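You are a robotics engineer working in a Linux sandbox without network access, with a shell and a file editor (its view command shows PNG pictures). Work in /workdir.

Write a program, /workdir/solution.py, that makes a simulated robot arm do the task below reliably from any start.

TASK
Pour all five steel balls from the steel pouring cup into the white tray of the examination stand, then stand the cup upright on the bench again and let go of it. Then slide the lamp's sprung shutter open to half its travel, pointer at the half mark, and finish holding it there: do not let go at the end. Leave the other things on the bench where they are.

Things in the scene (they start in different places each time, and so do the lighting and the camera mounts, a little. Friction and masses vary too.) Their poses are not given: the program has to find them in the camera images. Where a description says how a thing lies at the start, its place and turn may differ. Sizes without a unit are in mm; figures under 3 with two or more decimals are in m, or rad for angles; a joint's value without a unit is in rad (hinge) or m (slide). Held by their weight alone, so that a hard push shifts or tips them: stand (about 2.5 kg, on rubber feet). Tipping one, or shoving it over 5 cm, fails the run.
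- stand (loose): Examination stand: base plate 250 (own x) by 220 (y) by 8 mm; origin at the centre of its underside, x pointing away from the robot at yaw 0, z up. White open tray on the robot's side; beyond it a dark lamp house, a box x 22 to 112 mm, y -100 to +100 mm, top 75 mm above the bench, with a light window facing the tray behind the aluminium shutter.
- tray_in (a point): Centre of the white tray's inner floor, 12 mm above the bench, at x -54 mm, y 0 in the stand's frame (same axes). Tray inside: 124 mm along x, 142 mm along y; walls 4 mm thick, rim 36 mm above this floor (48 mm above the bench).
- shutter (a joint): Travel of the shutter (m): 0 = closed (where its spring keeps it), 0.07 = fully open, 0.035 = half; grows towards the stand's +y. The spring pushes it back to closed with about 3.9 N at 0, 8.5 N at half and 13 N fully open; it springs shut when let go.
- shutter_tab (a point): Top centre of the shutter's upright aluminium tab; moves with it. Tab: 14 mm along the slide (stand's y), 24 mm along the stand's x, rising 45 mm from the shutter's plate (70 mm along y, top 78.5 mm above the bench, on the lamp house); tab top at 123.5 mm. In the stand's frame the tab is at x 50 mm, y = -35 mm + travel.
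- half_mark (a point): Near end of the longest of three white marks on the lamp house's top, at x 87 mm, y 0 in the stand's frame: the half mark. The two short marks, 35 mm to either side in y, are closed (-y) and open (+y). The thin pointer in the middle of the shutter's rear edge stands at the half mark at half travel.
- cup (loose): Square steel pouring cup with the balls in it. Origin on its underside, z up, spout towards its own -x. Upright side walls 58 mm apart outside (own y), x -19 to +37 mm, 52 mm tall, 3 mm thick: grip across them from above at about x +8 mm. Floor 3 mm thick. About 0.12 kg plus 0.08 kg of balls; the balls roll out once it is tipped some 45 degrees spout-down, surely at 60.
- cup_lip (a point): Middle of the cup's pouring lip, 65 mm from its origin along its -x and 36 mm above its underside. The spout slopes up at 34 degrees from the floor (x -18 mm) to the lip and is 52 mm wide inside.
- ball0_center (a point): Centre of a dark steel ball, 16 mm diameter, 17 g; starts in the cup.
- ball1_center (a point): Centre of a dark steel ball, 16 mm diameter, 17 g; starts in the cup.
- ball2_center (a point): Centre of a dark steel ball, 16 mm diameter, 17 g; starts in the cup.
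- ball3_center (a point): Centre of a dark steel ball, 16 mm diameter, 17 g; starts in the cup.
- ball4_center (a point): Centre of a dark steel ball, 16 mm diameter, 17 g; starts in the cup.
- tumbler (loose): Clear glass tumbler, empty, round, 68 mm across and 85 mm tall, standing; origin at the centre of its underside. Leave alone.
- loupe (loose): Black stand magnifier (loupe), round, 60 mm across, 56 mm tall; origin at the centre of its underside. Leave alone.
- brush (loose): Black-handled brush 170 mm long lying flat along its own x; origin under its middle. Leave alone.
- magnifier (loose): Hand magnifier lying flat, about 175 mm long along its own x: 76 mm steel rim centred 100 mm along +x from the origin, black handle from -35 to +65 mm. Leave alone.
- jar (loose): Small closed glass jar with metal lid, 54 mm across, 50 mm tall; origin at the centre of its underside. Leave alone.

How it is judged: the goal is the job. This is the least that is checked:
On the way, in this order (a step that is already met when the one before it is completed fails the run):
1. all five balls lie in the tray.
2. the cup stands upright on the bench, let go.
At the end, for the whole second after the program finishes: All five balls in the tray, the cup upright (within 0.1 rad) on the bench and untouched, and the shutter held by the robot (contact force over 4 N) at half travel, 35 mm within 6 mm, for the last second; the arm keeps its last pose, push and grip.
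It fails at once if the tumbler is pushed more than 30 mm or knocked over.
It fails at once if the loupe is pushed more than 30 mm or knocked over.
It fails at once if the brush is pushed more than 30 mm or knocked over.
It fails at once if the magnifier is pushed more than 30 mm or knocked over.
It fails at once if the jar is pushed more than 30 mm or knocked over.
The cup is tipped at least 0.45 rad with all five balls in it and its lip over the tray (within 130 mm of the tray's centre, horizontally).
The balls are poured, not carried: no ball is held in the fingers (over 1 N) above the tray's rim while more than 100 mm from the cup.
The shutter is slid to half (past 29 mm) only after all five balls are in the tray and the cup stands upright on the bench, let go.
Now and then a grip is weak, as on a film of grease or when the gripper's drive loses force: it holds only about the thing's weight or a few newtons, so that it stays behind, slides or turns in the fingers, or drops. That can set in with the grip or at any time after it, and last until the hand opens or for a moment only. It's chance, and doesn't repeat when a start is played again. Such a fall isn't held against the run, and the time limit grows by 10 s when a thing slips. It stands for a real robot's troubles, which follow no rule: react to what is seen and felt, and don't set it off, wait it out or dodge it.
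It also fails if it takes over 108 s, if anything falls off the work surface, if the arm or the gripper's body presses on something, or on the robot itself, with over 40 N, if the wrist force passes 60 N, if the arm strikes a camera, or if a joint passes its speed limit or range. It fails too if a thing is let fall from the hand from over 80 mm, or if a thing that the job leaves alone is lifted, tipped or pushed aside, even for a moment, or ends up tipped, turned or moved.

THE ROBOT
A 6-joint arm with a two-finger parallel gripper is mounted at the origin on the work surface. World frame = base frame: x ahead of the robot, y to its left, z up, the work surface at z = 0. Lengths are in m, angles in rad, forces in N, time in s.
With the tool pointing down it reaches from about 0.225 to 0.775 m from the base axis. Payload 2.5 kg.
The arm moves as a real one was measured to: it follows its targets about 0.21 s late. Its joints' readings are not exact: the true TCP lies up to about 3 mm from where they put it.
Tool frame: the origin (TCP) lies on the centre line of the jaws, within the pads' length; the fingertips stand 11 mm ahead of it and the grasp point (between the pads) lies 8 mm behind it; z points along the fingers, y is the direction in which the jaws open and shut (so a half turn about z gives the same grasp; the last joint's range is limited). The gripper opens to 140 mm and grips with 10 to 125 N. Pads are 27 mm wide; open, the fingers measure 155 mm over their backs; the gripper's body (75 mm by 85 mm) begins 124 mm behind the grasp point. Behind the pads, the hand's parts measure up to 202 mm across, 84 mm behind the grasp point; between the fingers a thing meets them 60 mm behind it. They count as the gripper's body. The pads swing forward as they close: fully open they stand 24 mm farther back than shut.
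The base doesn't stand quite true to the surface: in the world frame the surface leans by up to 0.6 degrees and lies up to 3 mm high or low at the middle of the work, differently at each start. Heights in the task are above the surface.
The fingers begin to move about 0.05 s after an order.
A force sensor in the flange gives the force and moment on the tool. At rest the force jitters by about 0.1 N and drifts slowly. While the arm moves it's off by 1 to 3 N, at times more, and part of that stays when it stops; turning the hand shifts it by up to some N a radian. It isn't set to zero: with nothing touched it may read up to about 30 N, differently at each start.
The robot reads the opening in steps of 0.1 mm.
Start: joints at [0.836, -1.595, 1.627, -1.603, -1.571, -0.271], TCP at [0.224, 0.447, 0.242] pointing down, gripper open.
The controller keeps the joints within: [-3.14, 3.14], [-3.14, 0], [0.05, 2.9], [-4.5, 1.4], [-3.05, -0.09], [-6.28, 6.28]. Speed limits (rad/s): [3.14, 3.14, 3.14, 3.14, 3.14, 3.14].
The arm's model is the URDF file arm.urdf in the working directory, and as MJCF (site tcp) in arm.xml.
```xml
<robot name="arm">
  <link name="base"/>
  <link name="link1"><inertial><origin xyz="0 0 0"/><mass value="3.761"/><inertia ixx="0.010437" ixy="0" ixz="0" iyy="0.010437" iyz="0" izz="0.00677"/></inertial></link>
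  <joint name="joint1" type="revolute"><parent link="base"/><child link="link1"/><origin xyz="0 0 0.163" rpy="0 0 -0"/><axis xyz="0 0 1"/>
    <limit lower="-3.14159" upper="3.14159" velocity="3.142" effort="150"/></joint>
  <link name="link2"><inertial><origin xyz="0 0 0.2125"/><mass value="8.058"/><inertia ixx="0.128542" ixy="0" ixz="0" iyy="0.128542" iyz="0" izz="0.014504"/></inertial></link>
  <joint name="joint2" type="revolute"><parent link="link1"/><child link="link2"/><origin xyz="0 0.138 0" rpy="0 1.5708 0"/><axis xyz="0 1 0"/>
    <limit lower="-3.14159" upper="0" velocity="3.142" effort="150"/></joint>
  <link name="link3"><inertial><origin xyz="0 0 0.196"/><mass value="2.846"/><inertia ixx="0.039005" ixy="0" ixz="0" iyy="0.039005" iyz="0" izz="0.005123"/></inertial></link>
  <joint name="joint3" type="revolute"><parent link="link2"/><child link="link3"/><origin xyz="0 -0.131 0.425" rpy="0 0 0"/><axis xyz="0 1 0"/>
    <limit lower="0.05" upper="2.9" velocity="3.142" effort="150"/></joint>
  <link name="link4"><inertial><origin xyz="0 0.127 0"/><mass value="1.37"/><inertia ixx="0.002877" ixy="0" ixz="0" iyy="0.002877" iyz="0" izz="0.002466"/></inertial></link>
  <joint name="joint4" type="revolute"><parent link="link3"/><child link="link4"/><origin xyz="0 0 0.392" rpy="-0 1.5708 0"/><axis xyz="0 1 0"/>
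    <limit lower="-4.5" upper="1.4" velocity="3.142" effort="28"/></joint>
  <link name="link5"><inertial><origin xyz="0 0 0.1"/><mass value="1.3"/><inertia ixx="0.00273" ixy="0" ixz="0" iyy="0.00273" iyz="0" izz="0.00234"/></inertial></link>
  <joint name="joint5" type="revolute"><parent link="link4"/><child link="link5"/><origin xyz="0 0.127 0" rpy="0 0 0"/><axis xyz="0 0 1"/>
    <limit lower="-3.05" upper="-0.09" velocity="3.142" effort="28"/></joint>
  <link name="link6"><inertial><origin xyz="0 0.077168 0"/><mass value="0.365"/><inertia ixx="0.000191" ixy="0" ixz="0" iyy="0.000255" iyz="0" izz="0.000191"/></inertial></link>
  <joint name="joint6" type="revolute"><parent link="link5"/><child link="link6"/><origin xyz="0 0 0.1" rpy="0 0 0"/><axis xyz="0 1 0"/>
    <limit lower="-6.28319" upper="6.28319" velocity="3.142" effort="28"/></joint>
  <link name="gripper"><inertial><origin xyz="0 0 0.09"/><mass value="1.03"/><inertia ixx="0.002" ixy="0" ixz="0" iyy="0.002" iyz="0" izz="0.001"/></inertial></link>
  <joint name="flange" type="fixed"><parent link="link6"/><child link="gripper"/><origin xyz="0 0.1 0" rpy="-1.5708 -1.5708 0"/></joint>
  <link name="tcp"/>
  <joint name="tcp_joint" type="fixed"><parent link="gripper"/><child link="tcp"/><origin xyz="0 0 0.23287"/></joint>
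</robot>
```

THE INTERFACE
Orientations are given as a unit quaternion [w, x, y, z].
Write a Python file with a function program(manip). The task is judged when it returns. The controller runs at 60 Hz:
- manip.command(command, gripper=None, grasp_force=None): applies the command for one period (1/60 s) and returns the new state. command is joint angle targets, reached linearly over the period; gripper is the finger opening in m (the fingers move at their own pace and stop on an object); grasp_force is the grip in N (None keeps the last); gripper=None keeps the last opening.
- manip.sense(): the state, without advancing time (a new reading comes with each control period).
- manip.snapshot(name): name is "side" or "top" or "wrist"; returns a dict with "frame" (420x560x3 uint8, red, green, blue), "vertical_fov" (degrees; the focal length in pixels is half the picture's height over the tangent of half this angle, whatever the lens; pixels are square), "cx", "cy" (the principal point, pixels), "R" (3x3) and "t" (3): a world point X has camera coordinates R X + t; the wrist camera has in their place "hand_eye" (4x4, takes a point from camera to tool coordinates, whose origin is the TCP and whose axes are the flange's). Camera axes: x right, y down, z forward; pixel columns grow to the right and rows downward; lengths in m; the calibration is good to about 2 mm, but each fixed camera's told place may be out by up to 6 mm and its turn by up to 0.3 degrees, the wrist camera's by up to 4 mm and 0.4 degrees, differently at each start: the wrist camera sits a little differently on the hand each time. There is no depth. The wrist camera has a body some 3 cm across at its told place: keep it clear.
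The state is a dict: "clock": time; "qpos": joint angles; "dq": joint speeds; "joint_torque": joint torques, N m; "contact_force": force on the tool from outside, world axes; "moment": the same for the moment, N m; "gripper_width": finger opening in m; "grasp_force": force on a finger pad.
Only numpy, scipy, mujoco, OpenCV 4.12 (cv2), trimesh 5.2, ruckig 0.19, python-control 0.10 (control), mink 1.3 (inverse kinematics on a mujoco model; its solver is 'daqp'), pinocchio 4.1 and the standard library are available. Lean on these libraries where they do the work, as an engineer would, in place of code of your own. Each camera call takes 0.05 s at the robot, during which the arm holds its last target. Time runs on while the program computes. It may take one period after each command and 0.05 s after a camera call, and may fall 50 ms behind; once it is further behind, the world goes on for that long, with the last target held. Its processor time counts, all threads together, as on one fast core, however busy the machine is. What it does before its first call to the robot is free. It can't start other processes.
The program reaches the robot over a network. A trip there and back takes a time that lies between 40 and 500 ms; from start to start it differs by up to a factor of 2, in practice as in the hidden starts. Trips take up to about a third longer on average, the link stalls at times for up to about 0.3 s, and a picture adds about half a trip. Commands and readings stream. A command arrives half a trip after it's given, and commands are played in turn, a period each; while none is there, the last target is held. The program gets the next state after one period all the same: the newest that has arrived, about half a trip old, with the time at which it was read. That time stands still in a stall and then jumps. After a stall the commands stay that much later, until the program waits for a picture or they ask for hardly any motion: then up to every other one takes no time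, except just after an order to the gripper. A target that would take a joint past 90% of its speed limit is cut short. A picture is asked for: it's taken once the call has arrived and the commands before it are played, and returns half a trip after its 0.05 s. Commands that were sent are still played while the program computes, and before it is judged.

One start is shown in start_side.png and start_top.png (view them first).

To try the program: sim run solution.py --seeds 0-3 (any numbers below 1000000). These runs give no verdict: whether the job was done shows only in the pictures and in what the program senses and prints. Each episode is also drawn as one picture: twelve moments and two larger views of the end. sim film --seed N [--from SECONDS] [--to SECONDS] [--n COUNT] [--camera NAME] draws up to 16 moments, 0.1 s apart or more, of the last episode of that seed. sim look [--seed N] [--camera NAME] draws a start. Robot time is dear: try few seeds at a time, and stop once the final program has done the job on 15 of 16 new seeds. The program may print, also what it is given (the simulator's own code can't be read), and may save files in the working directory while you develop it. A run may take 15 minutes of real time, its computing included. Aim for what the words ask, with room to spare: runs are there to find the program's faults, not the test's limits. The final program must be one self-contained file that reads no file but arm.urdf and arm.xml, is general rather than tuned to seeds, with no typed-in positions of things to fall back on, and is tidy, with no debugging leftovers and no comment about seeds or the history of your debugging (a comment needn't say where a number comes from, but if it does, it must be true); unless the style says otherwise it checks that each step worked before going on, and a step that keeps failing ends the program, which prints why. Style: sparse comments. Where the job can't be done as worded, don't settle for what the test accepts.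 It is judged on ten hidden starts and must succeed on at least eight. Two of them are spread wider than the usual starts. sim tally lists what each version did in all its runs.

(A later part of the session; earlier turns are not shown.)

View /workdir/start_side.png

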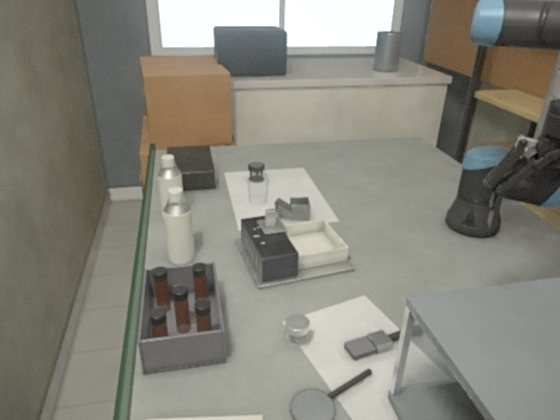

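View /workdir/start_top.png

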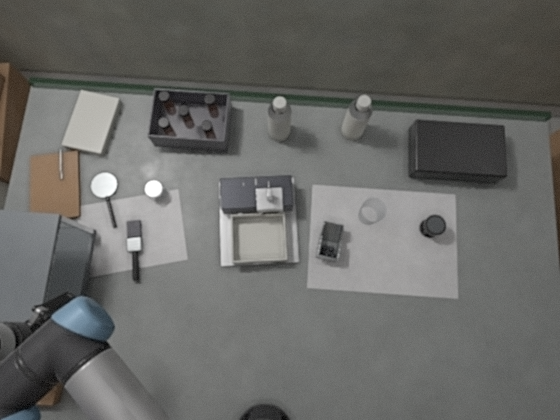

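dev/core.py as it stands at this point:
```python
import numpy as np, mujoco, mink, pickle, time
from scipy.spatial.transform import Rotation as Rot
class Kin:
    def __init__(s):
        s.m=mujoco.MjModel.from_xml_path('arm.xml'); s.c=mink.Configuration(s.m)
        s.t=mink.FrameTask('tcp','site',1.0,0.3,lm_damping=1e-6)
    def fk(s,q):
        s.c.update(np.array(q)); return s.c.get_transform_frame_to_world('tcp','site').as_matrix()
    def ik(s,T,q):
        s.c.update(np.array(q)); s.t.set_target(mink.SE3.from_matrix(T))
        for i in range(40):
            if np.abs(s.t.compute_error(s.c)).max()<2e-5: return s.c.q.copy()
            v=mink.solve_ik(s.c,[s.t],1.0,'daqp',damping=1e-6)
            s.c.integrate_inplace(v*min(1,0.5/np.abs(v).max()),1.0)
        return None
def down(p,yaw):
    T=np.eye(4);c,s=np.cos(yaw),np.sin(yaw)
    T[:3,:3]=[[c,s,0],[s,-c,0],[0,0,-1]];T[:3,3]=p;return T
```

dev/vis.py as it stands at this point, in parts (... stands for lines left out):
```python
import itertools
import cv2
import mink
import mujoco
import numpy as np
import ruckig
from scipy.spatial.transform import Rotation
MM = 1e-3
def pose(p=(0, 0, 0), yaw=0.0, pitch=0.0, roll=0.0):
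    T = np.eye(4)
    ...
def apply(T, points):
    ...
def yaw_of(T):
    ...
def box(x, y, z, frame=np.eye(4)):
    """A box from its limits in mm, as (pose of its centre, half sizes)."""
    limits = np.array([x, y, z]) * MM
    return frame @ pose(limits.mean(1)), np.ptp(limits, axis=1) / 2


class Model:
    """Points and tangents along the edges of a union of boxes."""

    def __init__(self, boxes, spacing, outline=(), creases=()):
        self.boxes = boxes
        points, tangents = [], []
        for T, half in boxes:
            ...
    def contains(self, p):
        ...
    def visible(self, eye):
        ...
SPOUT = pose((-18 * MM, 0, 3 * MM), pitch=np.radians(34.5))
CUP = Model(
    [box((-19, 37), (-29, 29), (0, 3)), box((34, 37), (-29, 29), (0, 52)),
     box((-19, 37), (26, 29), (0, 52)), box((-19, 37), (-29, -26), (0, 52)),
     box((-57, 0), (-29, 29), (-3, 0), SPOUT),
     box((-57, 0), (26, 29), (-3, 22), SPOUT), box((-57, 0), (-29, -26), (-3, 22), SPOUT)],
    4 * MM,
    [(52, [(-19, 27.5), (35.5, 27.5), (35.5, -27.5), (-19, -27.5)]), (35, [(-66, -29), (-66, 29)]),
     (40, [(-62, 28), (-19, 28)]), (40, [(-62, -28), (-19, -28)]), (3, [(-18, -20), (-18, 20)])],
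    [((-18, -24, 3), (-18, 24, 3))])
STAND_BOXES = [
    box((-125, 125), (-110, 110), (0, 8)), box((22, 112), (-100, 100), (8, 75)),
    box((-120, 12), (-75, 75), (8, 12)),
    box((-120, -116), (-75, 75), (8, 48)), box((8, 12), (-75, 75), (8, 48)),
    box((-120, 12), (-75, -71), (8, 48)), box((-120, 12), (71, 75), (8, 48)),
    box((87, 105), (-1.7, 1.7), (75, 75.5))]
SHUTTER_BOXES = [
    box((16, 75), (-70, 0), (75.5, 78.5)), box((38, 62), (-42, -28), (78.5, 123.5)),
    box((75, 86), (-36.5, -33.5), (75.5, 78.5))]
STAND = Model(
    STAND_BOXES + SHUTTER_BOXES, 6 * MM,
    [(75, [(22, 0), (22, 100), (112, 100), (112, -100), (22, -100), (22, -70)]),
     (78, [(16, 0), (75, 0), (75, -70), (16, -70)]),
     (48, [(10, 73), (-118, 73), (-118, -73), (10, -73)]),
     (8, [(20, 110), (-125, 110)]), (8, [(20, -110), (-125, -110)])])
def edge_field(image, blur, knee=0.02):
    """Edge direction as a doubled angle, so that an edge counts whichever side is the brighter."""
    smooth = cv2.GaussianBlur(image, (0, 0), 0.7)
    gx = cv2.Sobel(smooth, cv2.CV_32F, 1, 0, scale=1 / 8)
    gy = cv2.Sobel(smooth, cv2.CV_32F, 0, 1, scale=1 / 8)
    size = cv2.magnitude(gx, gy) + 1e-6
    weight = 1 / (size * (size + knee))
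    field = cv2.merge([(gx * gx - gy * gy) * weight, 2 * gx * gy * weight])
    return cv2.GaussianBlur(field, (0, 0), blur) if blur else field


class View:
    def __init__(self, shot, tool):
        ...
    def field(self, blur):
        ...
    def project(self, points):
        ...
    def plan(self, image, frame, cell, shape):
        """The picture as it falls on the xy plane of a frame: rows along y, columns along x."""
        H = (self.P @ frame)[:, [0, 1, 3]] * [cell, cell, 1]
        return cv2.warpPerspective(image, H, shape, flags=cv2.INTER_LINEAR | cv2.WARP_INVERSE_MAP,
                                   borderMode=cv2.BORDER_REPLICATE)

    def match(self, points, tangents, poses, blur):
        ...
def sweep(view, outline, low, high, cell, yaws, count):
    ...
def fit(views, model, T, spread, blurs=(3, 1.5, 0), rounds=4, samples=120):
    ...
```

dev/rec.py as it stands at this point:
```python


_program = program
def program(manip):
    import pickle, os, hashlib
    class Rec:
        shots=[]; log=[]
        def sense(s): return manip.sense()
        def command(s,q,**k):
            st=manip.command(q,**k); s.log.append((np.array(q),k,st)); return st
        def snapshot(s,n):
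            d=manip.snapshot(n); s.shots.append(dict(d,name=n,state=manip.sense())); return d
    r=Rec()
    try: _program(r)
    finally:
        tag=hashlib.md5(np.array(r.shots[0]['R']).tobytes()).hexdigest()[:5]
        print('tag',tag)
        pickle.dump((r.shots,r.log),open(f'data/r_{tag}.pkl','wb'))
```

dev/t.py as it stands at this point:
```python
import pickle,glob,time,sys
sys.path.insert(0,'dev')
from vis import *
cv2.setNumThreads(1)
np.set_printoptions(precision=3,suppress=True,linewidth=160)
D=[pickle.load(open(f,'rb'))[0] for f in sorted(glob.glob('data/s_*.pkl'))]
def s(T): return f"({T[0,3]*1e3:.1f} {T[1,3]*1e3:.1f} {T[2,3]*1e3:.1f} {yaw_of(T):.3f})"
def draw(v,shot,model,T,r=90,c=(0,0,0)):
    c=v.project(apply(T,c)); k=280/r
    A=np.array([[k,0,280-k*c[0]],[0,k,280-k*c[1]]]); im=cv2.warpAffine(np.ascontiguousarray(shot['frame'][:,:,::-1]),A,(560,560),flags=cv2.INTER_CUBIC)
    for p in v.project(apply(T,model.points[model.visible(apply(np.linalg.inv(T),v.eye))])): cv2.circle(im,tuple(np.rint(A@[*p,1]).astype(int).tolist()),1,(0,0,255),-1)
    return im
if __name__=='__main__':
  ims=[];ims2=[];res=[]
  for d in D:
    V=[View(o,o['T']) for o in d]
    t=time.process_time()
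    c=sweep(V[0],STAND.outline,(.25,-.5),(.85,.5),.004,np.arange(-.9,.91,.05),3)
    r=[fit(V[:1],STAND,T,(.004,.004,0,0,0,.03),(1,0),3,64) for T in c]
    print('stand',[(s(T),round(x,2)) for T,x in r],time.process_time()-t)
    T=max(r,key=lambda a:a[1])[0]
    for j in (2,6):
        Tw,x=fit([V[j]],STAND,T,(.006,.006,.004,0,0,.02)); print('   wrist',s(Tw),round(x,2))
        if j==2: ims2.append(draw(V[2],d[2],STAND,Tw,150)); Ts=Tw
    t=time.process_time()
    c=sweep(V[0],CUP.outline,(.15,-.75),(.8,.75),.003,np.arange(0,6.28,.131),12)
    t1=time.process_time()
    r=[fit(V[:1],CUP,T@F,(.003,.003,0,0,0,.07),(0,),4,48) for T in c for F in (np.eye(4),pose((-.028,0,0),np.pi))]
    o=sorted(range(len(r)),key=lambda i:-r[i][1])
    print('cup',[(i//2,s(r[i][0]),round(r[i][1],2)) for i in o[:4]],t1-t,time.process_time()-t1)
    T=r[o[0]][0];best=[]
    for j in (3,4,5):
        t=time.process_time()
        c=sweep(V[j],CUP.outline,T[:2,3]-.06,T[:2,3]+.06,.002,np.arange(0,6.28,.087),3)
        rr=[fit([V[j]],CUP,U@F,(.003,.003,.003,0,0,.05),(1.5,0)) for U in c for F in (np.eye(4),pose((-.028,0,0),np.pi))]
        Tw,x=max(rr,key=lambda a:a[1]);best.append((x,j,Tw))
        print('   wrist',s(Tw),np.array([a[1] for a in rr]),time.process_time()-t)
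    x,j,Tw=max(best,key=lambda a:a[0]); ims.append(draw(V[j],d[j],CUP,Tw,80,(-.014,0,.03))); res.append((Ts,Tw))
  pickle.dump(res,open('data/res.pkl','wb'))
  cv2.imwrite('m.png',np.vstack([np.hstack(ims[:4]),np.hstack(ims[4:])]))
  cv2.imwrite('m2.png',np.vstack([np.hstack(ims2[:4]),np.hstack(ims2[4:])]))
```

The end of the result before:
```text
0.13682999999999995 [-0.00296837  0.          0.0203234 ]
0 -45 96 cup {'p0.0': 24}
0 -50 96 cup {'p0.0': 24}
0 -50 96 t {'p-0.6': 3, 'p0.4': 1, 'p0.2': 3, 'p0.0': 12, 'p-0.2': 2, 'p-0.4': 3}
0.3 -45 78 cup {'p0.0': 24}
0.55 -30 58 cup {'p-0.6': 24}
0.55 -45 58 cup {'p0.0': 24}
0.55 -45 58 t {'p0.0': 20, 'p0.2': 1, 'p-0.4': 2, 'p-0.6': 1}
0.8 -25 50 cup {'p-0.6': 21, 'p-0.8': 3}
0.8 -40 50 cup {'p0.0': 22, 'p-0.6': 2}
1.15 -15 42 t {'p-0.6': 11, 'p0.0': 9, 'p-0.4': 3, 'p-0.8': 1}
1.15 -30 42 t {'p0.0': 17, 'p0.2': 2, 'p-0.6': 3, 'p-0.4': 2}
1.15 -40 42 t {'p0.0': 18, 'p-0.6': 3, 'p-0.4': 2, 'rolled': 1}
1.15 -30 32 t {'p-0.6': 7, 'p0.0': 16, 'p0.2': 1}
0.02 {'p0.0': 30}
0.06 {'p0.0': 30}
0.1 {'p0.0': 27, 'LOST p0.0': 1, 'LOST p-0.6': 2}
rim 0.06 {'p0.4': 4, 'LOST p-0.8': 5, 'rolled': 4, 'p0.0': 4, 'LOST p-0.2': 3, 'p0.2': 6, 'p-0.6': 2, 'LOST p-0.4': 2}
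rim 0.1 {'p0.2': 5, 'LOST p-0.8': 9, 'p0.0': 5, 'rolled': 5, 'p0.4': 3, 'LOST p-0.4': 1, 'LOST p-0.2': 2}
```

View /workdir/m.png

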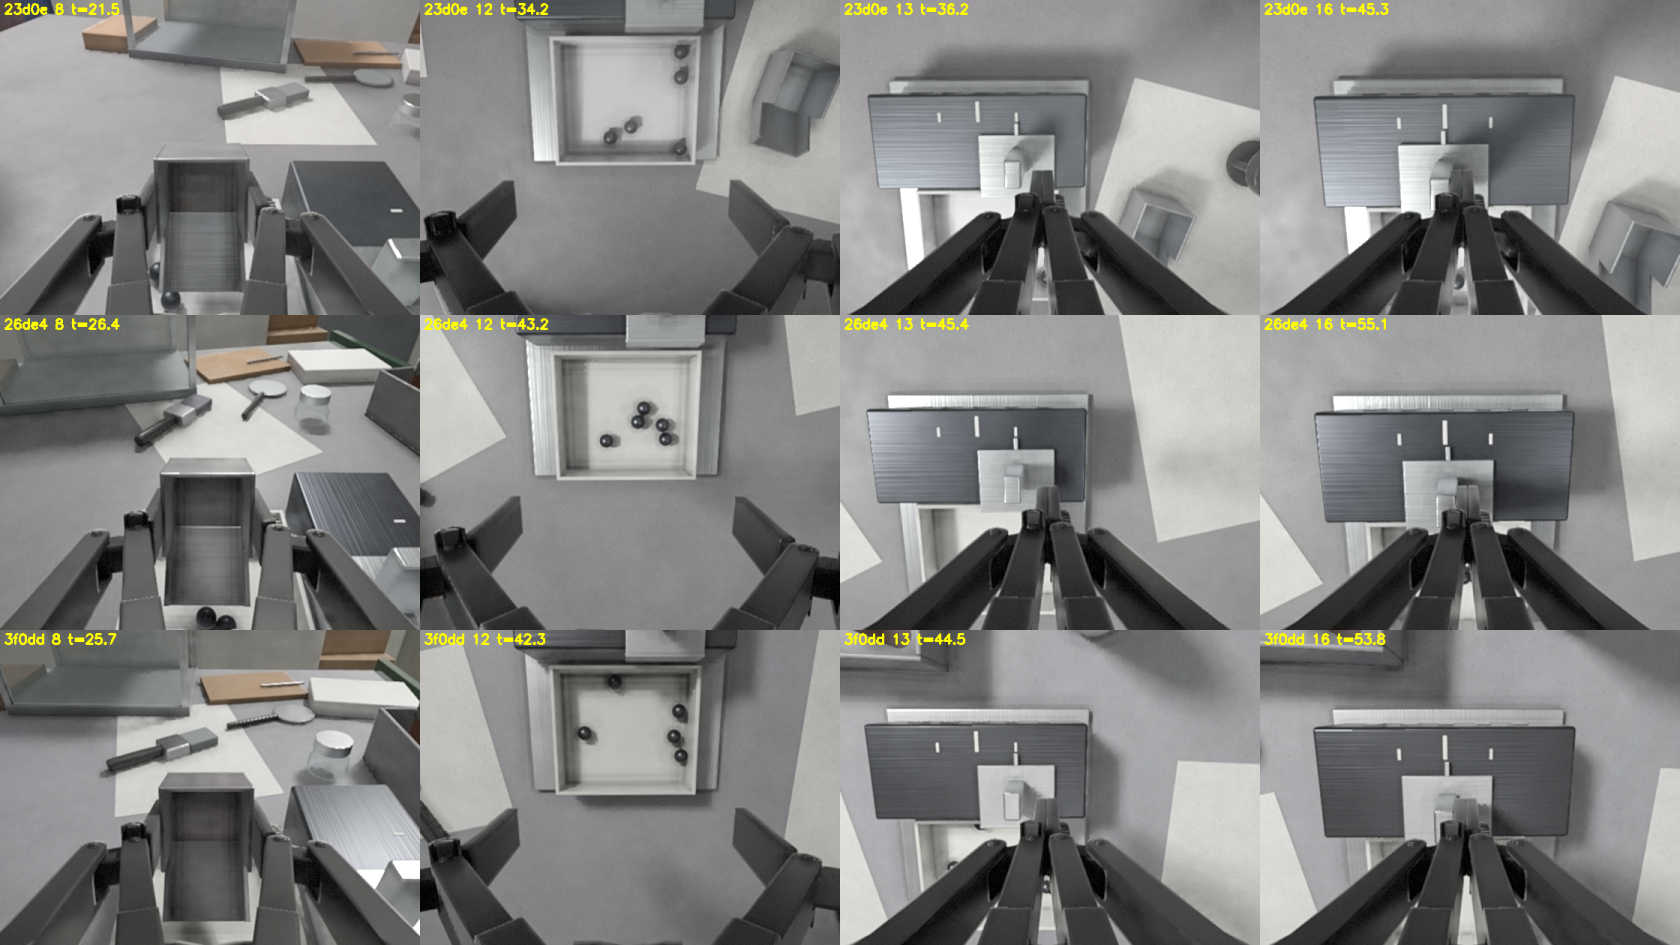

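```bash
cd /workdir; cat > dev/vis.py <<'E'
"""Pour the balls into the tray, stand the cup back on the bench, and hold the shutter half open."""
import itertools

import cv2
import mink
import mujoco
import numpy as np
import ruckig
from scipy.spatial.transform import Rotation

MM = 1e-3
PERIOD = 1 / 60


class Failure(Exception):
    """The job cannot go on."""


class Retry(Exception):
    """The cup has to be found and gripped afresh."""


# Geometry

def pose(p=(0, 0, 0), yaw=0.0, pitch=0.0, roll=0.0):
    T = np.eye(4)
    T[:3, :3] = Rotation.from_euler("ZYX", [yaw, pitch, roll]).as_matrix()
    T[:3, 3] = p
    return T


def apply(T, points):
    return np.asarray(points) @ T[:3, :3].T + T[:3, 3]


def local(T, points):
    return (np.asarray(points) - T[:3, 3]) @ T[:3, :3]


def yaw_of(T):
    return np.arctan2(-T[0, 1], T[1, 1])


def pitch_of(T):
    return np.arctan2(-T[2, 0], T[2, 2])


def tilt_of(T):
    return np.arccos(np.clip(T[2, 2], -1, 1))


def near(angle, reference):
    return reference + (angle - reference + np.pi) % (2 * np.pi) - np.pi


def box(x, y, z, frame=np.eye(4)):
    """A box from its limits in mm, as (pose of its centre, half sizes)."""
    limits = np.array([x, y, z]) * MM
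    return frame @ pose(limits.mean(1)), np.ptp(limits, axis=1) / 2


def distance(boxes, points):
    """Signed distance of each point from a union of boxes."""
    gaps = np.array([np.abs(local(T, points)) - half for T, half in boxes])
    return (np.linalg.norm(np.maximum(gaps, 0), axis=-1) + np.minimum(gaps.max(-1), 0)).min(0)


def rings(*circles):
    """Points and tangents on level circles given as (radius, height) in mm."""
    a = np.linspace(0, 2 * np.pi, 40, endpoint=False)
    points = [np.column_stack([r * np.cos(a), r * np.sin(a), np.full_like(a, z)]) * MM for r, z in circles]
    return np.vstack(points), np.tile(np.column_stack([-np.sin(a), np.cos(a), 0 * a]), (len(circles), 1))


class Model:
    """Points and tangents along the edges of a union of boxes."""

    def __init__(self, boxes, spacing, creases=()):
        self.boxes = boxes
        points, tangents = [], []
        for (T, half), axis, a, b in itertools.product(boxes, range(3), (-1, 1), (-1, 1)):
            n = int(round(2 * half[axis] / spacing))
            if n < 2:
                continue
            p = np.tile(np.roll([0.0, a, b], axis) * half, (n, 1))
            p[:, axis] = ((np.arange(n) + 0.5) / n * 2 - 1) * half[axis]
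            p = apply(T, p)
            u, v = T[:3, (axis + 1) % 3], T[:3, (axis + 2) % 3]
            filled = np.sum([distance(boxes, p + 0.3 * MM * (i * u + j * v)) < 0
                             for i in (-1, 1) for j in (-1, 1)], axis=0)
            points.append(p[filled % 2 == 1])
            tangents.append(np.tile(T[:3, axis], (len(points[-1]), 1)))
        for a, b in np.array(creases) * MM:
            length = np.linalg.norm(b - a)
            points.append(np.linspace(a, b, int(2 * length / spacing)))
            tangents.append(np.tile((b - a) / length, (len(points[-1]), 1)))
        self.points, self.tangents = np.vstack(points), np.vstack(tangents)

    def edges(self, eye):
        """The points and tangents that can be seen from a place in the model's frame."""
        seen = np.ones(len(self.points), bool)
        for T, half in self.boxes:
            start, ray = local(T, self.points), (eye - self.points) @ T[:3, :3] + 1e-12
            a, b = (0.1 * MM - half - start) / ray, (half - 0.1 * MM - start) / ray
            seen &= np.maximum(np.minimum(a, b).max(1), 0) > np.maximum(a, b).min(1)
        return self.points[seen], self.tangents[seen]

    def lowest(self, T):
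        return apply(T, self.points)[:, 2].min()


SPOUT = pose((-18 * MM, 0, 3 * MM), pitch=np.radians(34.5))
CUP = Model(
    [box((-19, 37), (-29, 29), (0, 3)), box((34, 37), (-29, 29), (0, 52)),
     box((-19, 37), (26, 29), (0, 52)), box((-19, 37), (-29, -26), (0, 52)),
     box((-57, 0), (-29, 29), (-3, 0), SPOUT),
     box((-57, 0), (26, 29), (-3, 22), SPOUT), box((-57, 0), (-29, -26), (-3, 22), SPOUT)],
    4 * MM, creases=[((-18, -24, 3), (-18, 24, 3))])
CUP_MIDDLE = np.array([-14, 0, 26]) * MM
CUP_TURNED_ROUND = pose((-28 * MM, 0, 0), np.pi)
CUP_WIDTH = 58 * MM
LIP = np.array([-65, 0, 36]) * MM

LAMP = box((22, 112), (-100, 100), (8, 75))
TAB = box((38, 62), (-42, -28), (78.5, 123.5))
HALF_MARK = box((87, 105), (-1.7, 1.7), (75, 75.5))
POINTER = box((75, 86), (-36.5, -33.5), (75.5, 78.5))
SHUTTER_PLATE = box((16, 75), (-70, 0), (75.5, 78.5))
STAND = Model(
    [box((-125, 125), (-110, 110), (0, 8)), box((-120, 12), (-75, 75), (8, 12)),
     box((-120, -116), (-75, 75), (8, 48)), box((8, 12), (-75, 75), (8, 48)),
     box((-120, 12), (-75, -71), (8, 48)), box((-120, 12), (71, 75), (8, 48)),
     LAMP, HALF_MARK, SHUTTER_PLATE, POINTER, TAB], 6 * MM)
TRAY = np.array([-54, 0, 12]) * MM
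TRAY_HALF = np.array([62, 71]) * MM
BALLS, BALL_RADIUS = 5, 8 * MM


# Vision

def edge_field(image, blur, knee=0.02):
    """Edge direction as a doubled angle, so that an edge counts whichever side is the brighter."""
    smooth = cv2.GaussianBlur(image, (0, 0), 0.7)
    gx = cv2.Sobel(smooth, cv2.CV_32F, 1, 0, scale=1 / 8)
    gy = cv2.Sobel(smooth, cv2.CV_32F, 0, 1, scale=1 / 8)
    size = cv2.magnitude(gx, gy) + 1e-6
    weight = 1 / (size * (size + knee))
    field = cv2.merge([(gx * gx - gy * gy) * weight, 2 * gx * gy * weight])
    return cv2.GaussianBlur(field, (0, 0), blur) if blur else field


class View:
    def __init__(self, shot, tool):
        gray = cv2.cvtColor(np.asarray(shot["frame"]), cv2.COLOR_RGB2GRAY).astype(np.float32)
        self.gray = gray / float(np.median(gray))
        f = gray.shape[0] / 2 / np.tan(np.radians(shot["vertical_fov"]) / 2)
        if "hand_eye" in shot:
            extrinsic = np.linalg.inv(tool @ shot["hand_eye"])[:3]
        else:
            extrinsic = np.column_stack([shot["R"], shot["t"]])
        self.P = np.array([[f, 0, shot["cx"]], [0, f, shot["cy"]], [0, 0, 1]]) @ extrinsic
        self.eye = -extrinsic[:, :3].T @ extrinsic[:, 3]
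        self.fields = {}

    def plan(self, frame, cell, size):
        """The picture as it falls on the xy plane of a frame: rows along y, columns along x."""
        H = (self.P @ frame)[:, [0, 1, 3]] * [cell, cell, 1]
        return cv2.warpPerspective(self.gray, H, size, flags=cv2.INTER_LINEAR | cv2.WARP_INVERSE_MAP,
                                   borderMode=cv2.BORDER_REPLICATE)

    def match(self, edges, poses, blur):
        """Mean response of the picture to a model's edges, for each of the poses."""
        if blur not in self.fields:
            self.fields[blur] = edge_field(self.gray, blur)
        M = (self.P @ poses).astype(np.float32)
        h = M[:, :, :3] @ edges[0].T.astype(np.float32) + M[:, :, 3:]
        d = M[:, :, :3] @ edges[1].T.astype(np.float32)
        u, v = h[:, 0] / h[:, 2], h[:, 1] / h[:, 2]
        du, dv = d[:, 0] - u * d[:, 2], d[:, 1] - v * d[:, 2]
        f = cv2.remap(self.fields[blur], u, v, cv2.INTER_LINEAR)
        return ((f[..., 0] * (dv * dv - du * du) - f[..., 1] * 2 * du * dv) / (du * du + dv * dv + 1e-9)).mean(1)


class Sweep:
    """Slides a set of edges over a rectangle of the bench, scoring every place in one view."""
    LAYER, DIRECTIONS = 6 * MM, 16

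    def __init__(self, view, low, high, cell, radius, knee=0.02):
        self.view, self.low, self.cell, self.knee = view, np.asarray(low), cell, knee
        self.pad = int(radius / cell) + 2
        self.nx, self.ny = np.rint((high - self.low) / cell).astype(int)
        self.places = self.low + cell * np.dstack(np.meshgrid(np.arange(self.nx), np.arange(self.ny)))
        self.fields, self.responses = {}, {}

    def response(self, layer, direction):
        if layer not in self.fields:
            corner = pose((*(self.low - self.pad * self.cell), layer * self.LAYER))
            plan = self.view.plan(corner, self.cell, (int(self.nx + 2 * self.pad), int(self.ny + 2 * self.pad)))
            self.fields[layer] = edge_field(plan, 0.7, self.knee)
        if (layer, direction) not in self.responses:
            a = 2 * np.pi * direction / self.DIRECTIONS
            self.responses[layer, direction] = cv2.transform(self.fields[layer], -np.array([[np.cos(a), np.sin(a)]]))
        return self.responses[layer, direction]

    def score(self, points, tangents):
        direction = np.rint(np.arctan2(tangents[:, 1], tangents[:, 0]) / np.pi * self.DIRECTIONS) % self.DIRECTIONS
        cells = np.column_stack([points[:, :2] / self.cell + self.pad, points[:, 2] / self.LAYER, direction])
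        total = np.zeros((self.ny, self.nx), np.float32)
        for i, j, layer, d in np.rint(cells).astype(int).tolist():
            total += self.response(layer, d)[j:j + self.ny, i:i + self.nx]
        return total / len(points)


def search(view, model, low, high, cell, yaws, count, attitudes=(np.eye(4),)):
    """The likeliest poses of a model over a rectangle of the bench."""
    sweep = Sweep(view, low, high, cell, np.linalg.norm(model.points, axis=1).max())
    found = []
    for attitude in attitudes:
        points, tangents = model.edges(attitude[2, :3])
        level = np.flatnonzero(np.abs(tangents @ attitude[2, :3]) < 0.75)
        level = level[::len(level) // 90 + 1]
        turns = [pose(yaw=yaw) @ attitude for yaw in yaws]
        scores = np.array([sweep.score(apply(T, points[level]), tangents[level] @ T[:3, :3].T) for T in turns])
        best = scores.max(0)
        rows, cols = np.nonzero(best >= cv2.dilate(best, np.ones((5, 5))))
        for k in np.argsort(-best[rows, cols])[:count]:
            j, i = rows[k], cols[k]
            found.append(pose((*sweep.places[j, i], 0)) @ turns[scores[:, j, i].argmax()])
    return found


def fit(views, model, T, shift, turn, blurs=(1.5, 0), samples=120):
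    """Cross-entropy search from T; shift (mm) and turn are its spreads along and about the model's axes."""
    rng = np.random.default_rng(0)
    spread = np.concatenate([np.array(shift) * MM, turn])
    centre = model.points.mean(0)
    for blur in blurs:
        edges = [model.edges(local(T, view.eye)) for view in views]
        mean, root = np.zeros(6), np.diag(spread)
        for _ in range(4):
            x = mean + rng.standard_normal((samples, 6)) @ root
            x[0] = mean
            steps = np.tile(np.eye(4), (samples, 1, 1))
            steps[:, :3, :3] = Rotation.from_rotvec(x[:, 3:]).as_matrix()
            steps[:, :3, 3] = x[:, :3] + centre - steps[:, :3, :3] @ centre
            poses = T @ steps
            scores = np.mean([view.match(e, poses, blur) for view, e in zip(views, edges)], axis=0)
            elite = np.argsort(-scores)[:samples // 8]
            mean = x[elite].mean(0)
            w, V = np.linalg.eigh(0.8 * np.cov(x[elite].T) + 0.15 * root.T @ root)
            root = (V * np.sqrt(np.maximum(w, 0))).T
        T = poses[elite[0]]
        spread = spread / 2
    return T, float(scores[elite[0]])


def ranked(views, model, starts, *args, **options):
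    return sorted((fit(views, model, T, *args, **options) for T in starts), key=lambda found: -found[1])


def both_ways(poses):
    return [T @ turn for T in poses for turn in (np.eye(4), CUP_TURNED_ROUND)]


def count_balls(view, stand):
    """Dark discs in the tray, at the height of the balls' centres."""
    corner = stand @ pose(TRAY + [*-TRAY_HALF, BALL_RADIUS])
    plan = view.plan(corner, MM, tuple(int(n) for n in np.rint(2 * TRAY_HALF / MM)))
    ground = cv2.morphologyEx(plan, cv2.MORPH_CLOSE, np.ones((41, 41)))
    dark = (cv2.morphologyEx(plan, cv2.MORPH_OPEN, np.ones((4, 4))) < 0.55 * ground).astype(np.float32)
    disc = cv2.getStructuringElement(cv2.MORPH_ELLIPSE, (15, 15)).astype(np.float32)
    count = 0
    while True:
        cover = cv2.filter2D(dark, -1, disc / disc.sum(), borderType=cv2.BORDER_CONSTANT)
        _, most, _, place = cv2.minMaxLoc(cover)
        if most < 0.55:
            return count
        cv2.circle(dark, place, 8, 0, -1)
        count += 1


def shutter_travel(view, stand):
    """The pointer's place relative to the half mark as a travel, or None if either cannot be made out."""
    def slide(model, offsets):
        poses = np.array([stand @ pose((0, y, 0)) for y in offsets])
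        points, tangents = model.edges(local(stand, view.eye))
        across = (np.abs(tangents[:, 0]) > 0.9) & (points[:, 0] > 55 * MM)
        scores = view.match((points[across], tangents[across]), poses, 0.7)
        return offsets[scores.argmax()], scores.max()

    mark, mark_score = slide(Model([HALF_MARK], 2 * MM), np.arange(-6, 6, 0.2) * MM)
    pointer, pointer_score = slide(Model([SHUTTER_PLATE, POINTER], 2 * MM), np.arange(-6, 60, 0.2) * MM)
    return pointer - mark if min(mark_score, pointer_score) > 0.4 else None
E
cat > dev/u.py <<'E'
import pickle,glob,time,sys
sys.path.insert(0,'dev')
from vis import *
from core import Kin
cv2.setNumThreads(1)
np.set_printoptions(precision=3,suppress=True,linewidth=200)
K=Kin()
def s(T): return f"({T[0,3]*1e3:.1f} {T[1,3]*1e3:.1f} {T[2,3]*1e3:.1f} {yaw_of(T):.3f} p{pitch_of(T):.2f} t{tilt_of(T):.2f})"
def load(tag):
    shots,log=pickle.load(open(tag if '/' in tag else f'data/r_{tag}.pkl','rb'))
    return shots,[View(o,K.fk(o['state']['qpos'])) for o in shots]
def project(v,P):
    h=np.asarray(P)@v.P[:,:3].T+v.P[:,3]; return h[...,:2]/h[...,2:]
def draw(v,shot,model,T,r=90,c=(0,0,0)):
    c=project(v,apply(T,c)); k=280/r
    A=np.array([[k,0,280-k*c[0]],[0,k,280-k*c[1]]]); im=cv2.warpAffine(np.ascontiguousarray(shot['frame'][:,:,::-1]),A,(560,560),flags=cv2.INTER_CUBIC)
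    for p in project(v,apply(T,model.edges(local(T,v.eye))[0])): cv2.circle(im,tuple(np.rint(A@[*p,1]).astype(int).tolist()),1,(0,0,255),-1)
    return im
E
cat > dev/t.py <<'E'
import sys; sys.path.insert(0,'dev')
from u import *
ims=[]
for f in sorted(glob.glob('data/s_*.pkl'))+sorted(glob.glob('data/r_*.pkl')):
    shots,V=load(f); isr='r_' in f
    t=time.process_time()
    r=ranked(V[:1],STAND,search(V[0],STAND,(.25,-.5),(.85,.5),.004,np.arange(-.9,.91,.05),3),(4,4,0),(0,0,.03),(1,0),64)
    stand=r[0][0]; print(f,[(s(T),round(x,2)) for T,x in r[:2]],round(time.process_time()-t,2))
    stand,_=fit([V[1 if isr else 2]],STAND,stand,(6,6,4),(0,0,.02),(3,1.5,0))
    t=time.process_time()
    st=[T for T in search(V[0],CUP,(.15,-.7),(.78,.7),.003,np.arange(0,6.28,.131),40) if distance(STAND.boxes[:1],local(stand,T[:3,3]))>.015]
    r=ranked(V[:1],CUP,both_ways(st),(3,3,0),(0,0,.07),(0,),48); cup=r[0][0]
    print('  cup',s(cup),round(r[0][1],2),[(s(T),round(x,2)) for T,x in r if np.linalg.norm(T[:2,3]-cup[:2,3])>.06][:2],round(time.process_time()-t,2))
    v=V[2 if isr else 3]
    r=ranked([v],CUP,both_ways(search(v,CUP,cup[:2,3]-.06,cup[:2,3]+.06,.002,np.arange(0,6.28,.087),3)),(3,3,3),(0,0,.05)); cup=r[0][0]
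    print('  wrist',s(cup),round(r[0][1],2),'flip',[round(x,2) for T,x in r if T[:3,0]@cup[:3,0]<0][:1])
    W=[V[i] for i in ((0,1,2,3) if isr else (0,2,3,4))]
    out=[]; taken=[]
    im=np.ascontiguousarray(shots[0]['frame'][:,:,::-1])
    for name,e,knee in (('loupe',rings((28,56),(22,56)),.05),('tumbler',rings((34,85),(33,85),(28,3)),.004)):
        S=[Sweep(v,(.25,-.65),(.78,.1),.002,.035,knee) for v in W]
        M=np.array([w.score(*e) for w in S]); P=S[0].places
        M=np.array([cv2.dilate(m,np.ones((k,k))) for m,k in zip(M,(9,3,3,3))])
        m=M[1:].max(0)+M[0]*.5
        P3=np.dstack([P,P[...,0]*0]).reshape(-1,3)
        bad=(distance(STAND.boxes[:1],local(stand,P3))<.02)|(np.linalg.norm(P3[:,:2]-apply(cup,CUP_MIDDLE)[:2],axis=1)<.06)
        for p in taken: bad|=np.linalg.norm(P3[:,:2]-p,axis=1)<.06
        m[bad.reshape(m.shape)]=0
        j,i=np.unravel_index(m.argmax(),m.shape); p=P[j,i]; taken.append(p); b=m[j,i]
        m[np.linalg.norm(P-p,axis=2)<.07]=0
        print('  ',name,p,round(b,2),M[:,j,i],'second',m.max().round(2))
        for q in project(V[0],e[0][:40]+[*p,0])[::3]: cv2.circle(im,tuple(np.rint(q).astype(int).tolist()),0,(0,0,255),-1)
    ims.append(cv2.resize(im[130:330,260:520],None,fx=2,fy=2))
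    if isr:
        print('  balls',count_balls(V[12],stand),count_balls(V[1],stand),[shutter_travel(v,stand) for v in V[13:]])
cv2.imwrite('m.png',np.vstack([np.hstack(ims[i:i+4]) for i in (0,4,8)]))
E
OMP_NUM_THREADS=1 python dev/t.py
```

View /workdir/m.png

```text
data/s_17992229020.pkl [('(560.3 -8.0 0.0 -0.273 p0.00 t0.00)', 0.63), ('(552.8 -33.5 0.0 -0.272 p-0.00 t0.00)', 0.38)] 0.14
  cup (566.0 -341.7 0.0 -0.182 p-0.00 t0.00) 0.68 [('(409.9 -449.3 0.0 -1.565 p-0.00 t0.00)', 0.48), ('(593.2 -481.2 0.0 -1.191 p-0.00 t0.00)', 0.44)] 0.62
  wrist (559.1 -340.5 -1.5 -0.182 p-0.00 t0.00) 0.65 flip [0.42]
   loupe [ 0.578 -0.46 ] 0.8 [ 0.461 -0.024  0.539  0.567] second 0.43
   tumbler [ 0.484 -0.194] 1.11 [0.638 0.422 0.788 0.45 ] second 0.37
data/s_17992229031.pkl [('(512.6 43.9 0.0 0.246 p-0.00 t0.00)', 0.61), ('(519.7 17.9 -0.0 0.232 p-0.00 t0.00)', 0.4)] 0.21
  cup (514.2 -146.4 0.0 -0.064 p-0.00 t0.00) 0.71 [('(402.9 -162.5 0.0 -1.578 p-0.00 t0.00)', 0.5), ('(402.4 -146.0 0.0 -1.577 p-0.00 t0.00)', 0.47)] 0.63
  wrist (516.9 -150.7 -1.9 -0.057 p-0.00 t0.00) 0.61 flip [0.34]
   loupe [ 0.614 -0.25 ] 0.72 [0.514 0.018 0.459 0.312] second 0.32
   tumbler [ 0.49  -0.376] 0.85 [0.622 0.043 0.461 0.541] second 0.42
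data/s_17992229033.pkl [('(605.3 117.2 0.0 0.053 p-0.00 t0.00)', 0.59), ('(603.5 117.9 -0.0 0.024 p0.00 t0.00)', 0.55)] 0.21
  cup (520.5 -476.0 0.0 -2.473 p-0.00 t0.00) 0.61 [('(408.3 -453.1 0.0 -1.578 p-0.00 t0.00)', 0.49), ('(636.7 -59.7 0.0 0.035 p-0.00 t0.00)', 0.47)] 0.48
  wrist (518.1 -471.2 -5.8 -2.485 p-0.00 t0.00) 0.62 flip [0.27]
   loupe [ 0.388 -0.27 ] 0.76 [0.473 0.063 0.52  0.218] second 0.38
   tumbler [ 0.636 -0.3  ] 0.72 [ 0.6   -0.012  0.42   0.223] second 0.4
data/s_17992229037.pkl [('(486.4 94.5 0.0 -0.232 p-0.00 t0.00)', 0.65), ('(479.7 62.2 0.0 -0.214 p-0.00 t0.00)', 0.46)] 0.14
  cup (551.0 -330.7 0.0 -2.719 p-0.00 t0.00) 0.57 [('(535.8 -53.2 0.0 -0.095 p-0.00 t0.00)', 0.51), ('(518.2 -54.2 0.0 -0.239 p-0.00 t0.00)', 0.5)] 0.59
  wrist (540.8 -331.8 -6.3 -2.721 p0.00 t0.00) 0.63 flip [0.45]
   loupe [ 0.446 -0.276] 0.85 [ 0.521 -0.014  0.56   0.587] second 0.32
   tumbler [ 0.5   -0.436] 0.92 [0.579 0.001 0.413 0.628] second 0.48
data/s_17992229211.pkl [('(561.9 81.4 0.0 -0.147 p-0.00 t0.00)', 0.58), ('(561.2 82.0 0.0 -0.130 p-0.00 t0.00)', 0.55)] 0.2
  cup (428.2 -337.9 0.0 -0.360 p-0.00 t0.00) 0.6 [('(407.2 -451.5 0.0 -1.565 p-0.00 t0.00)', 0.52), ('(407.2 -452.1 0.0 -1.570 p-0.00 t0.00)', 0.52)] 0.58
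  wrist (427.1 -334.6 -1.3 -0.362 p0.00 t0.00) 0.56 flip [0.37]
   loupe [ 0.438 -0.228] 0.86 [0.533 0.327 0.593 0.494] second 0.43
   tumbler [ 0.64  -0.232] 0.77 [0.591 0.112 0.474 0.202] second 0.41
data/s_17992229215.pkl [('(557.0 210.8 -0.0 -0.237 p-0.00 t0.00)', 0.53), ('(479.6 -371.0 0.0 0.344 p-0.00 t0.00)', 0.16)] 0.14
  cup (508.2 -310.6 0.0 -1.187 p-0.00 t0.00) 0.7 [('(399.8 -449.9 0.0 -1.577 p-0.00 t0.00)', 0.49), ('(401.6 -153.8 0.0 -1.567 p-0.00 t0.00)', 0.46)] 0.47
  wrist (513.3 -308.2 -1.6 -1.175 p-0.00 t0.00) 0.58 flip [0.46]
   loupe [ 0.626 -0.254] 0.6 [0.478 0.023 0.363 0.3  ] second 0.47
   tumbler [ 0.55  -0.412] 1.23 [ 0.728 -0.001  0.715  0.868] second 0.41
data/s_17992229220.pkl [('(525.0 192.8 0.0 -0.112 p0.00 t0.00)', 0.64), ('(498.5 -160.7 0.0 0.000 p-0.00 t0.00)', 0.22)] 0.19
  cup (562.9 -137.3 0.0 -0.049 p-0.00 t0.00) 0.73 [('(492.3 -405.1 0.0 -1.457 p-0.00 t0.00)', 0.5), ('(492.3 -405.7 0.0 -1.455 p-0.00 t0.00)', 0.5)] 0.53
  wrist (567.4 -137.9 -4.6 -0.045 p-0.00 t0.00) 0.64 flip [0.39]
   loupe [ 0.496 -0.396] 0.89 [0.53  0.037 0.54  0.623] second 0.36
   tumbler [ 0.436 -0.282] 1.05 [0.729 0.087 0.685 0.547] second 0.4
data/s_17992229255.pkl [('(471.8 18.4 0.0 -0.072 p-0.00 t0.00)', 0.56), ('(472.6 0.1 -0.0 -0.091 p0.00 t0.00)', 0.34)] 0.18
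  cup (509.5 -344.0 0.0 -1.349 p0.00 t0.00) 0.58 [('(401.3 464.4 0.0 1.804 p-0.00 t0.00)', 0.41), ('(401.3 463.8 0.0 1.796 p-0.00 t0.00)', 0.41)] 0.55
  wrist (502.5 -317.2 1.8 1.795 p-0.00 t0.00) 0.51 flip [0.43]
   loupe [ 0.466 -0.224] 0.77 [0.436 0.239 0.529 0.55 ] second 0.34
   tumbler [ 0.644 -0.484] 0.49 [0.561 0.026 0.207 0.131] second 0.43
data/r_23d0e.pkl [('(512.6 43.9 0.0 0.246 p-0.00 t0.00)', 0.61), ('(519.7 17.9 -0.0 0.232 p-0.00 t0.00)', 0.4)] 0.17
  cup (514.2 -146.4 0.0 -0.064 p-0.00 t0.00) 0.71 [('(402.9 -162.5 0.0 -1.578 p-0.00 t0.00)', 0.5), ('(402.4 -146.0 0.0 -1.577 p-0.00 t0.00)', 0.47)] 0.57
  wrist (516.5 -150.8 -2.5 -0.048 p-0.00 t0.00) 0.71 flip [0.52]
   loupe [ 0.614 -0.252] 0.77 [0.514 0.004 0.31  0.513] second 0.28
   tumbler [ 0.488 -0.378] 0.62 [ 0.622 -0.003  0.309  0.068] second 0.42
  balls 6 1 [np.float64(-0.00020000000000000017), np.float64(-0.00040000000000000034), np.float64(0.02360000000000002), np.float64(0.03640000000000003)]
data/r_26de4.pkl [('(486.4 94.5 0.0 -0.232 p-0.00 t0.00)', 0.65), ('(479.7 62.2 0.0 -0.214 p-0.00 t0.00)', 0.46)] 0.17
  cup (551.0 -330.7 0.0 -2.719 p-0.00 t0.00) 0.57 [('(535.8 -53.2 0.0 -0.095 p-0.00 t0.00)', 0.51), ('(518.2 -54.2 0.0 -0.239 p-0.00 t0.00)', 0.5)] 0.57
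  wrist (546.9 -325.7 -9.0 -2.710 p0.00 t0.00) 0.68 flip [0.53]
   loupe [ 0.448 -0.27 ] 0.86 [0.521 0.005 0.597 0.547] second 0.31
   tumbler [ 0.5  -0.43] 0.74 [0.579 0.012 0.401 0.455] second 0.54
  balls 5 0 [np.float64(-0.0006000000000000006), np.float64(-0.0006000000000000006), np.float64(0.02000000000000002), np.float64(0.033000000000000036)]
data/r_3f0dd.pkl [('(605.3 117.2 0.0 0.053 p-0.00 t0.00)', 0.59), ('(603.5 117.9 -0.0 0.024 p0.00 t0.00)', 0.55)] 0.17
  cup (520.5 -476.0 0.0 -2.473 p-0.00 t0.00) 0.61 [('(408.3 -453.1 0.0 -1.578 p-0.00 t0.00)', 0.49), ('(636.7 -59.7 0.0 0.035 p-0.00 t0.00)', 0.47)] 0.62
  wrist (520.3 -469.7 -6.2 -2.471 p-0.00 t0.00) 0.73 flip [0.53]
   loupe [ 0.39 -0.27] 0.56 [ 0.473  0.019  0.328 -0.046] second 0.35
   tumbler [ 0.638 -0.298] 0.74 [ 0.6   -0.001  0.44   0.13 ] second 0.48
  balls 14 1 [np.float64(-0.0010000000000000009), np.float64(-0.001200000000000001), np.float64(0.020600000000000018), np.float64(0.03360000000000003)]
data/r_9707e.pkl [('(560.3 -8.0 0.0 -0.273 p0.00 t0.00)', 0.63), ('(552.8 -33.5 0.0 -0.272 p-0.00 t0.00)', 0.38)] 0.17
  cup (566.0 -341.7 0.0 -0.182 p-0.00 t0.00) 0.68 [('(409.9 -449.3 0.0 -1.565 p-0.00 t0.00)', 0.48), ('(593.2 -481.2 0.0 -1.191 p-0.00 t0.00)', 0.44)] 0.59
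  wrist (559.2 -340.5 -2.6 -0.184 p-0.00 t0.00) 0.66 flip [0.53]
   loupe [ 0.578 -0.462] 0.74 [0.461 0.001 0.51  0.509] second 0.33
   tumbler [ 0.484 -0.196] 0.82 [0.638 0.501 0.415 0.082] second 0.47
  balls 6 1 [np.float64(-0.0006000000000000005), np.float64(-0.0006000000000000005), np.float64(0.020200000000000017), np.float64(0.03300000000000003)]
```

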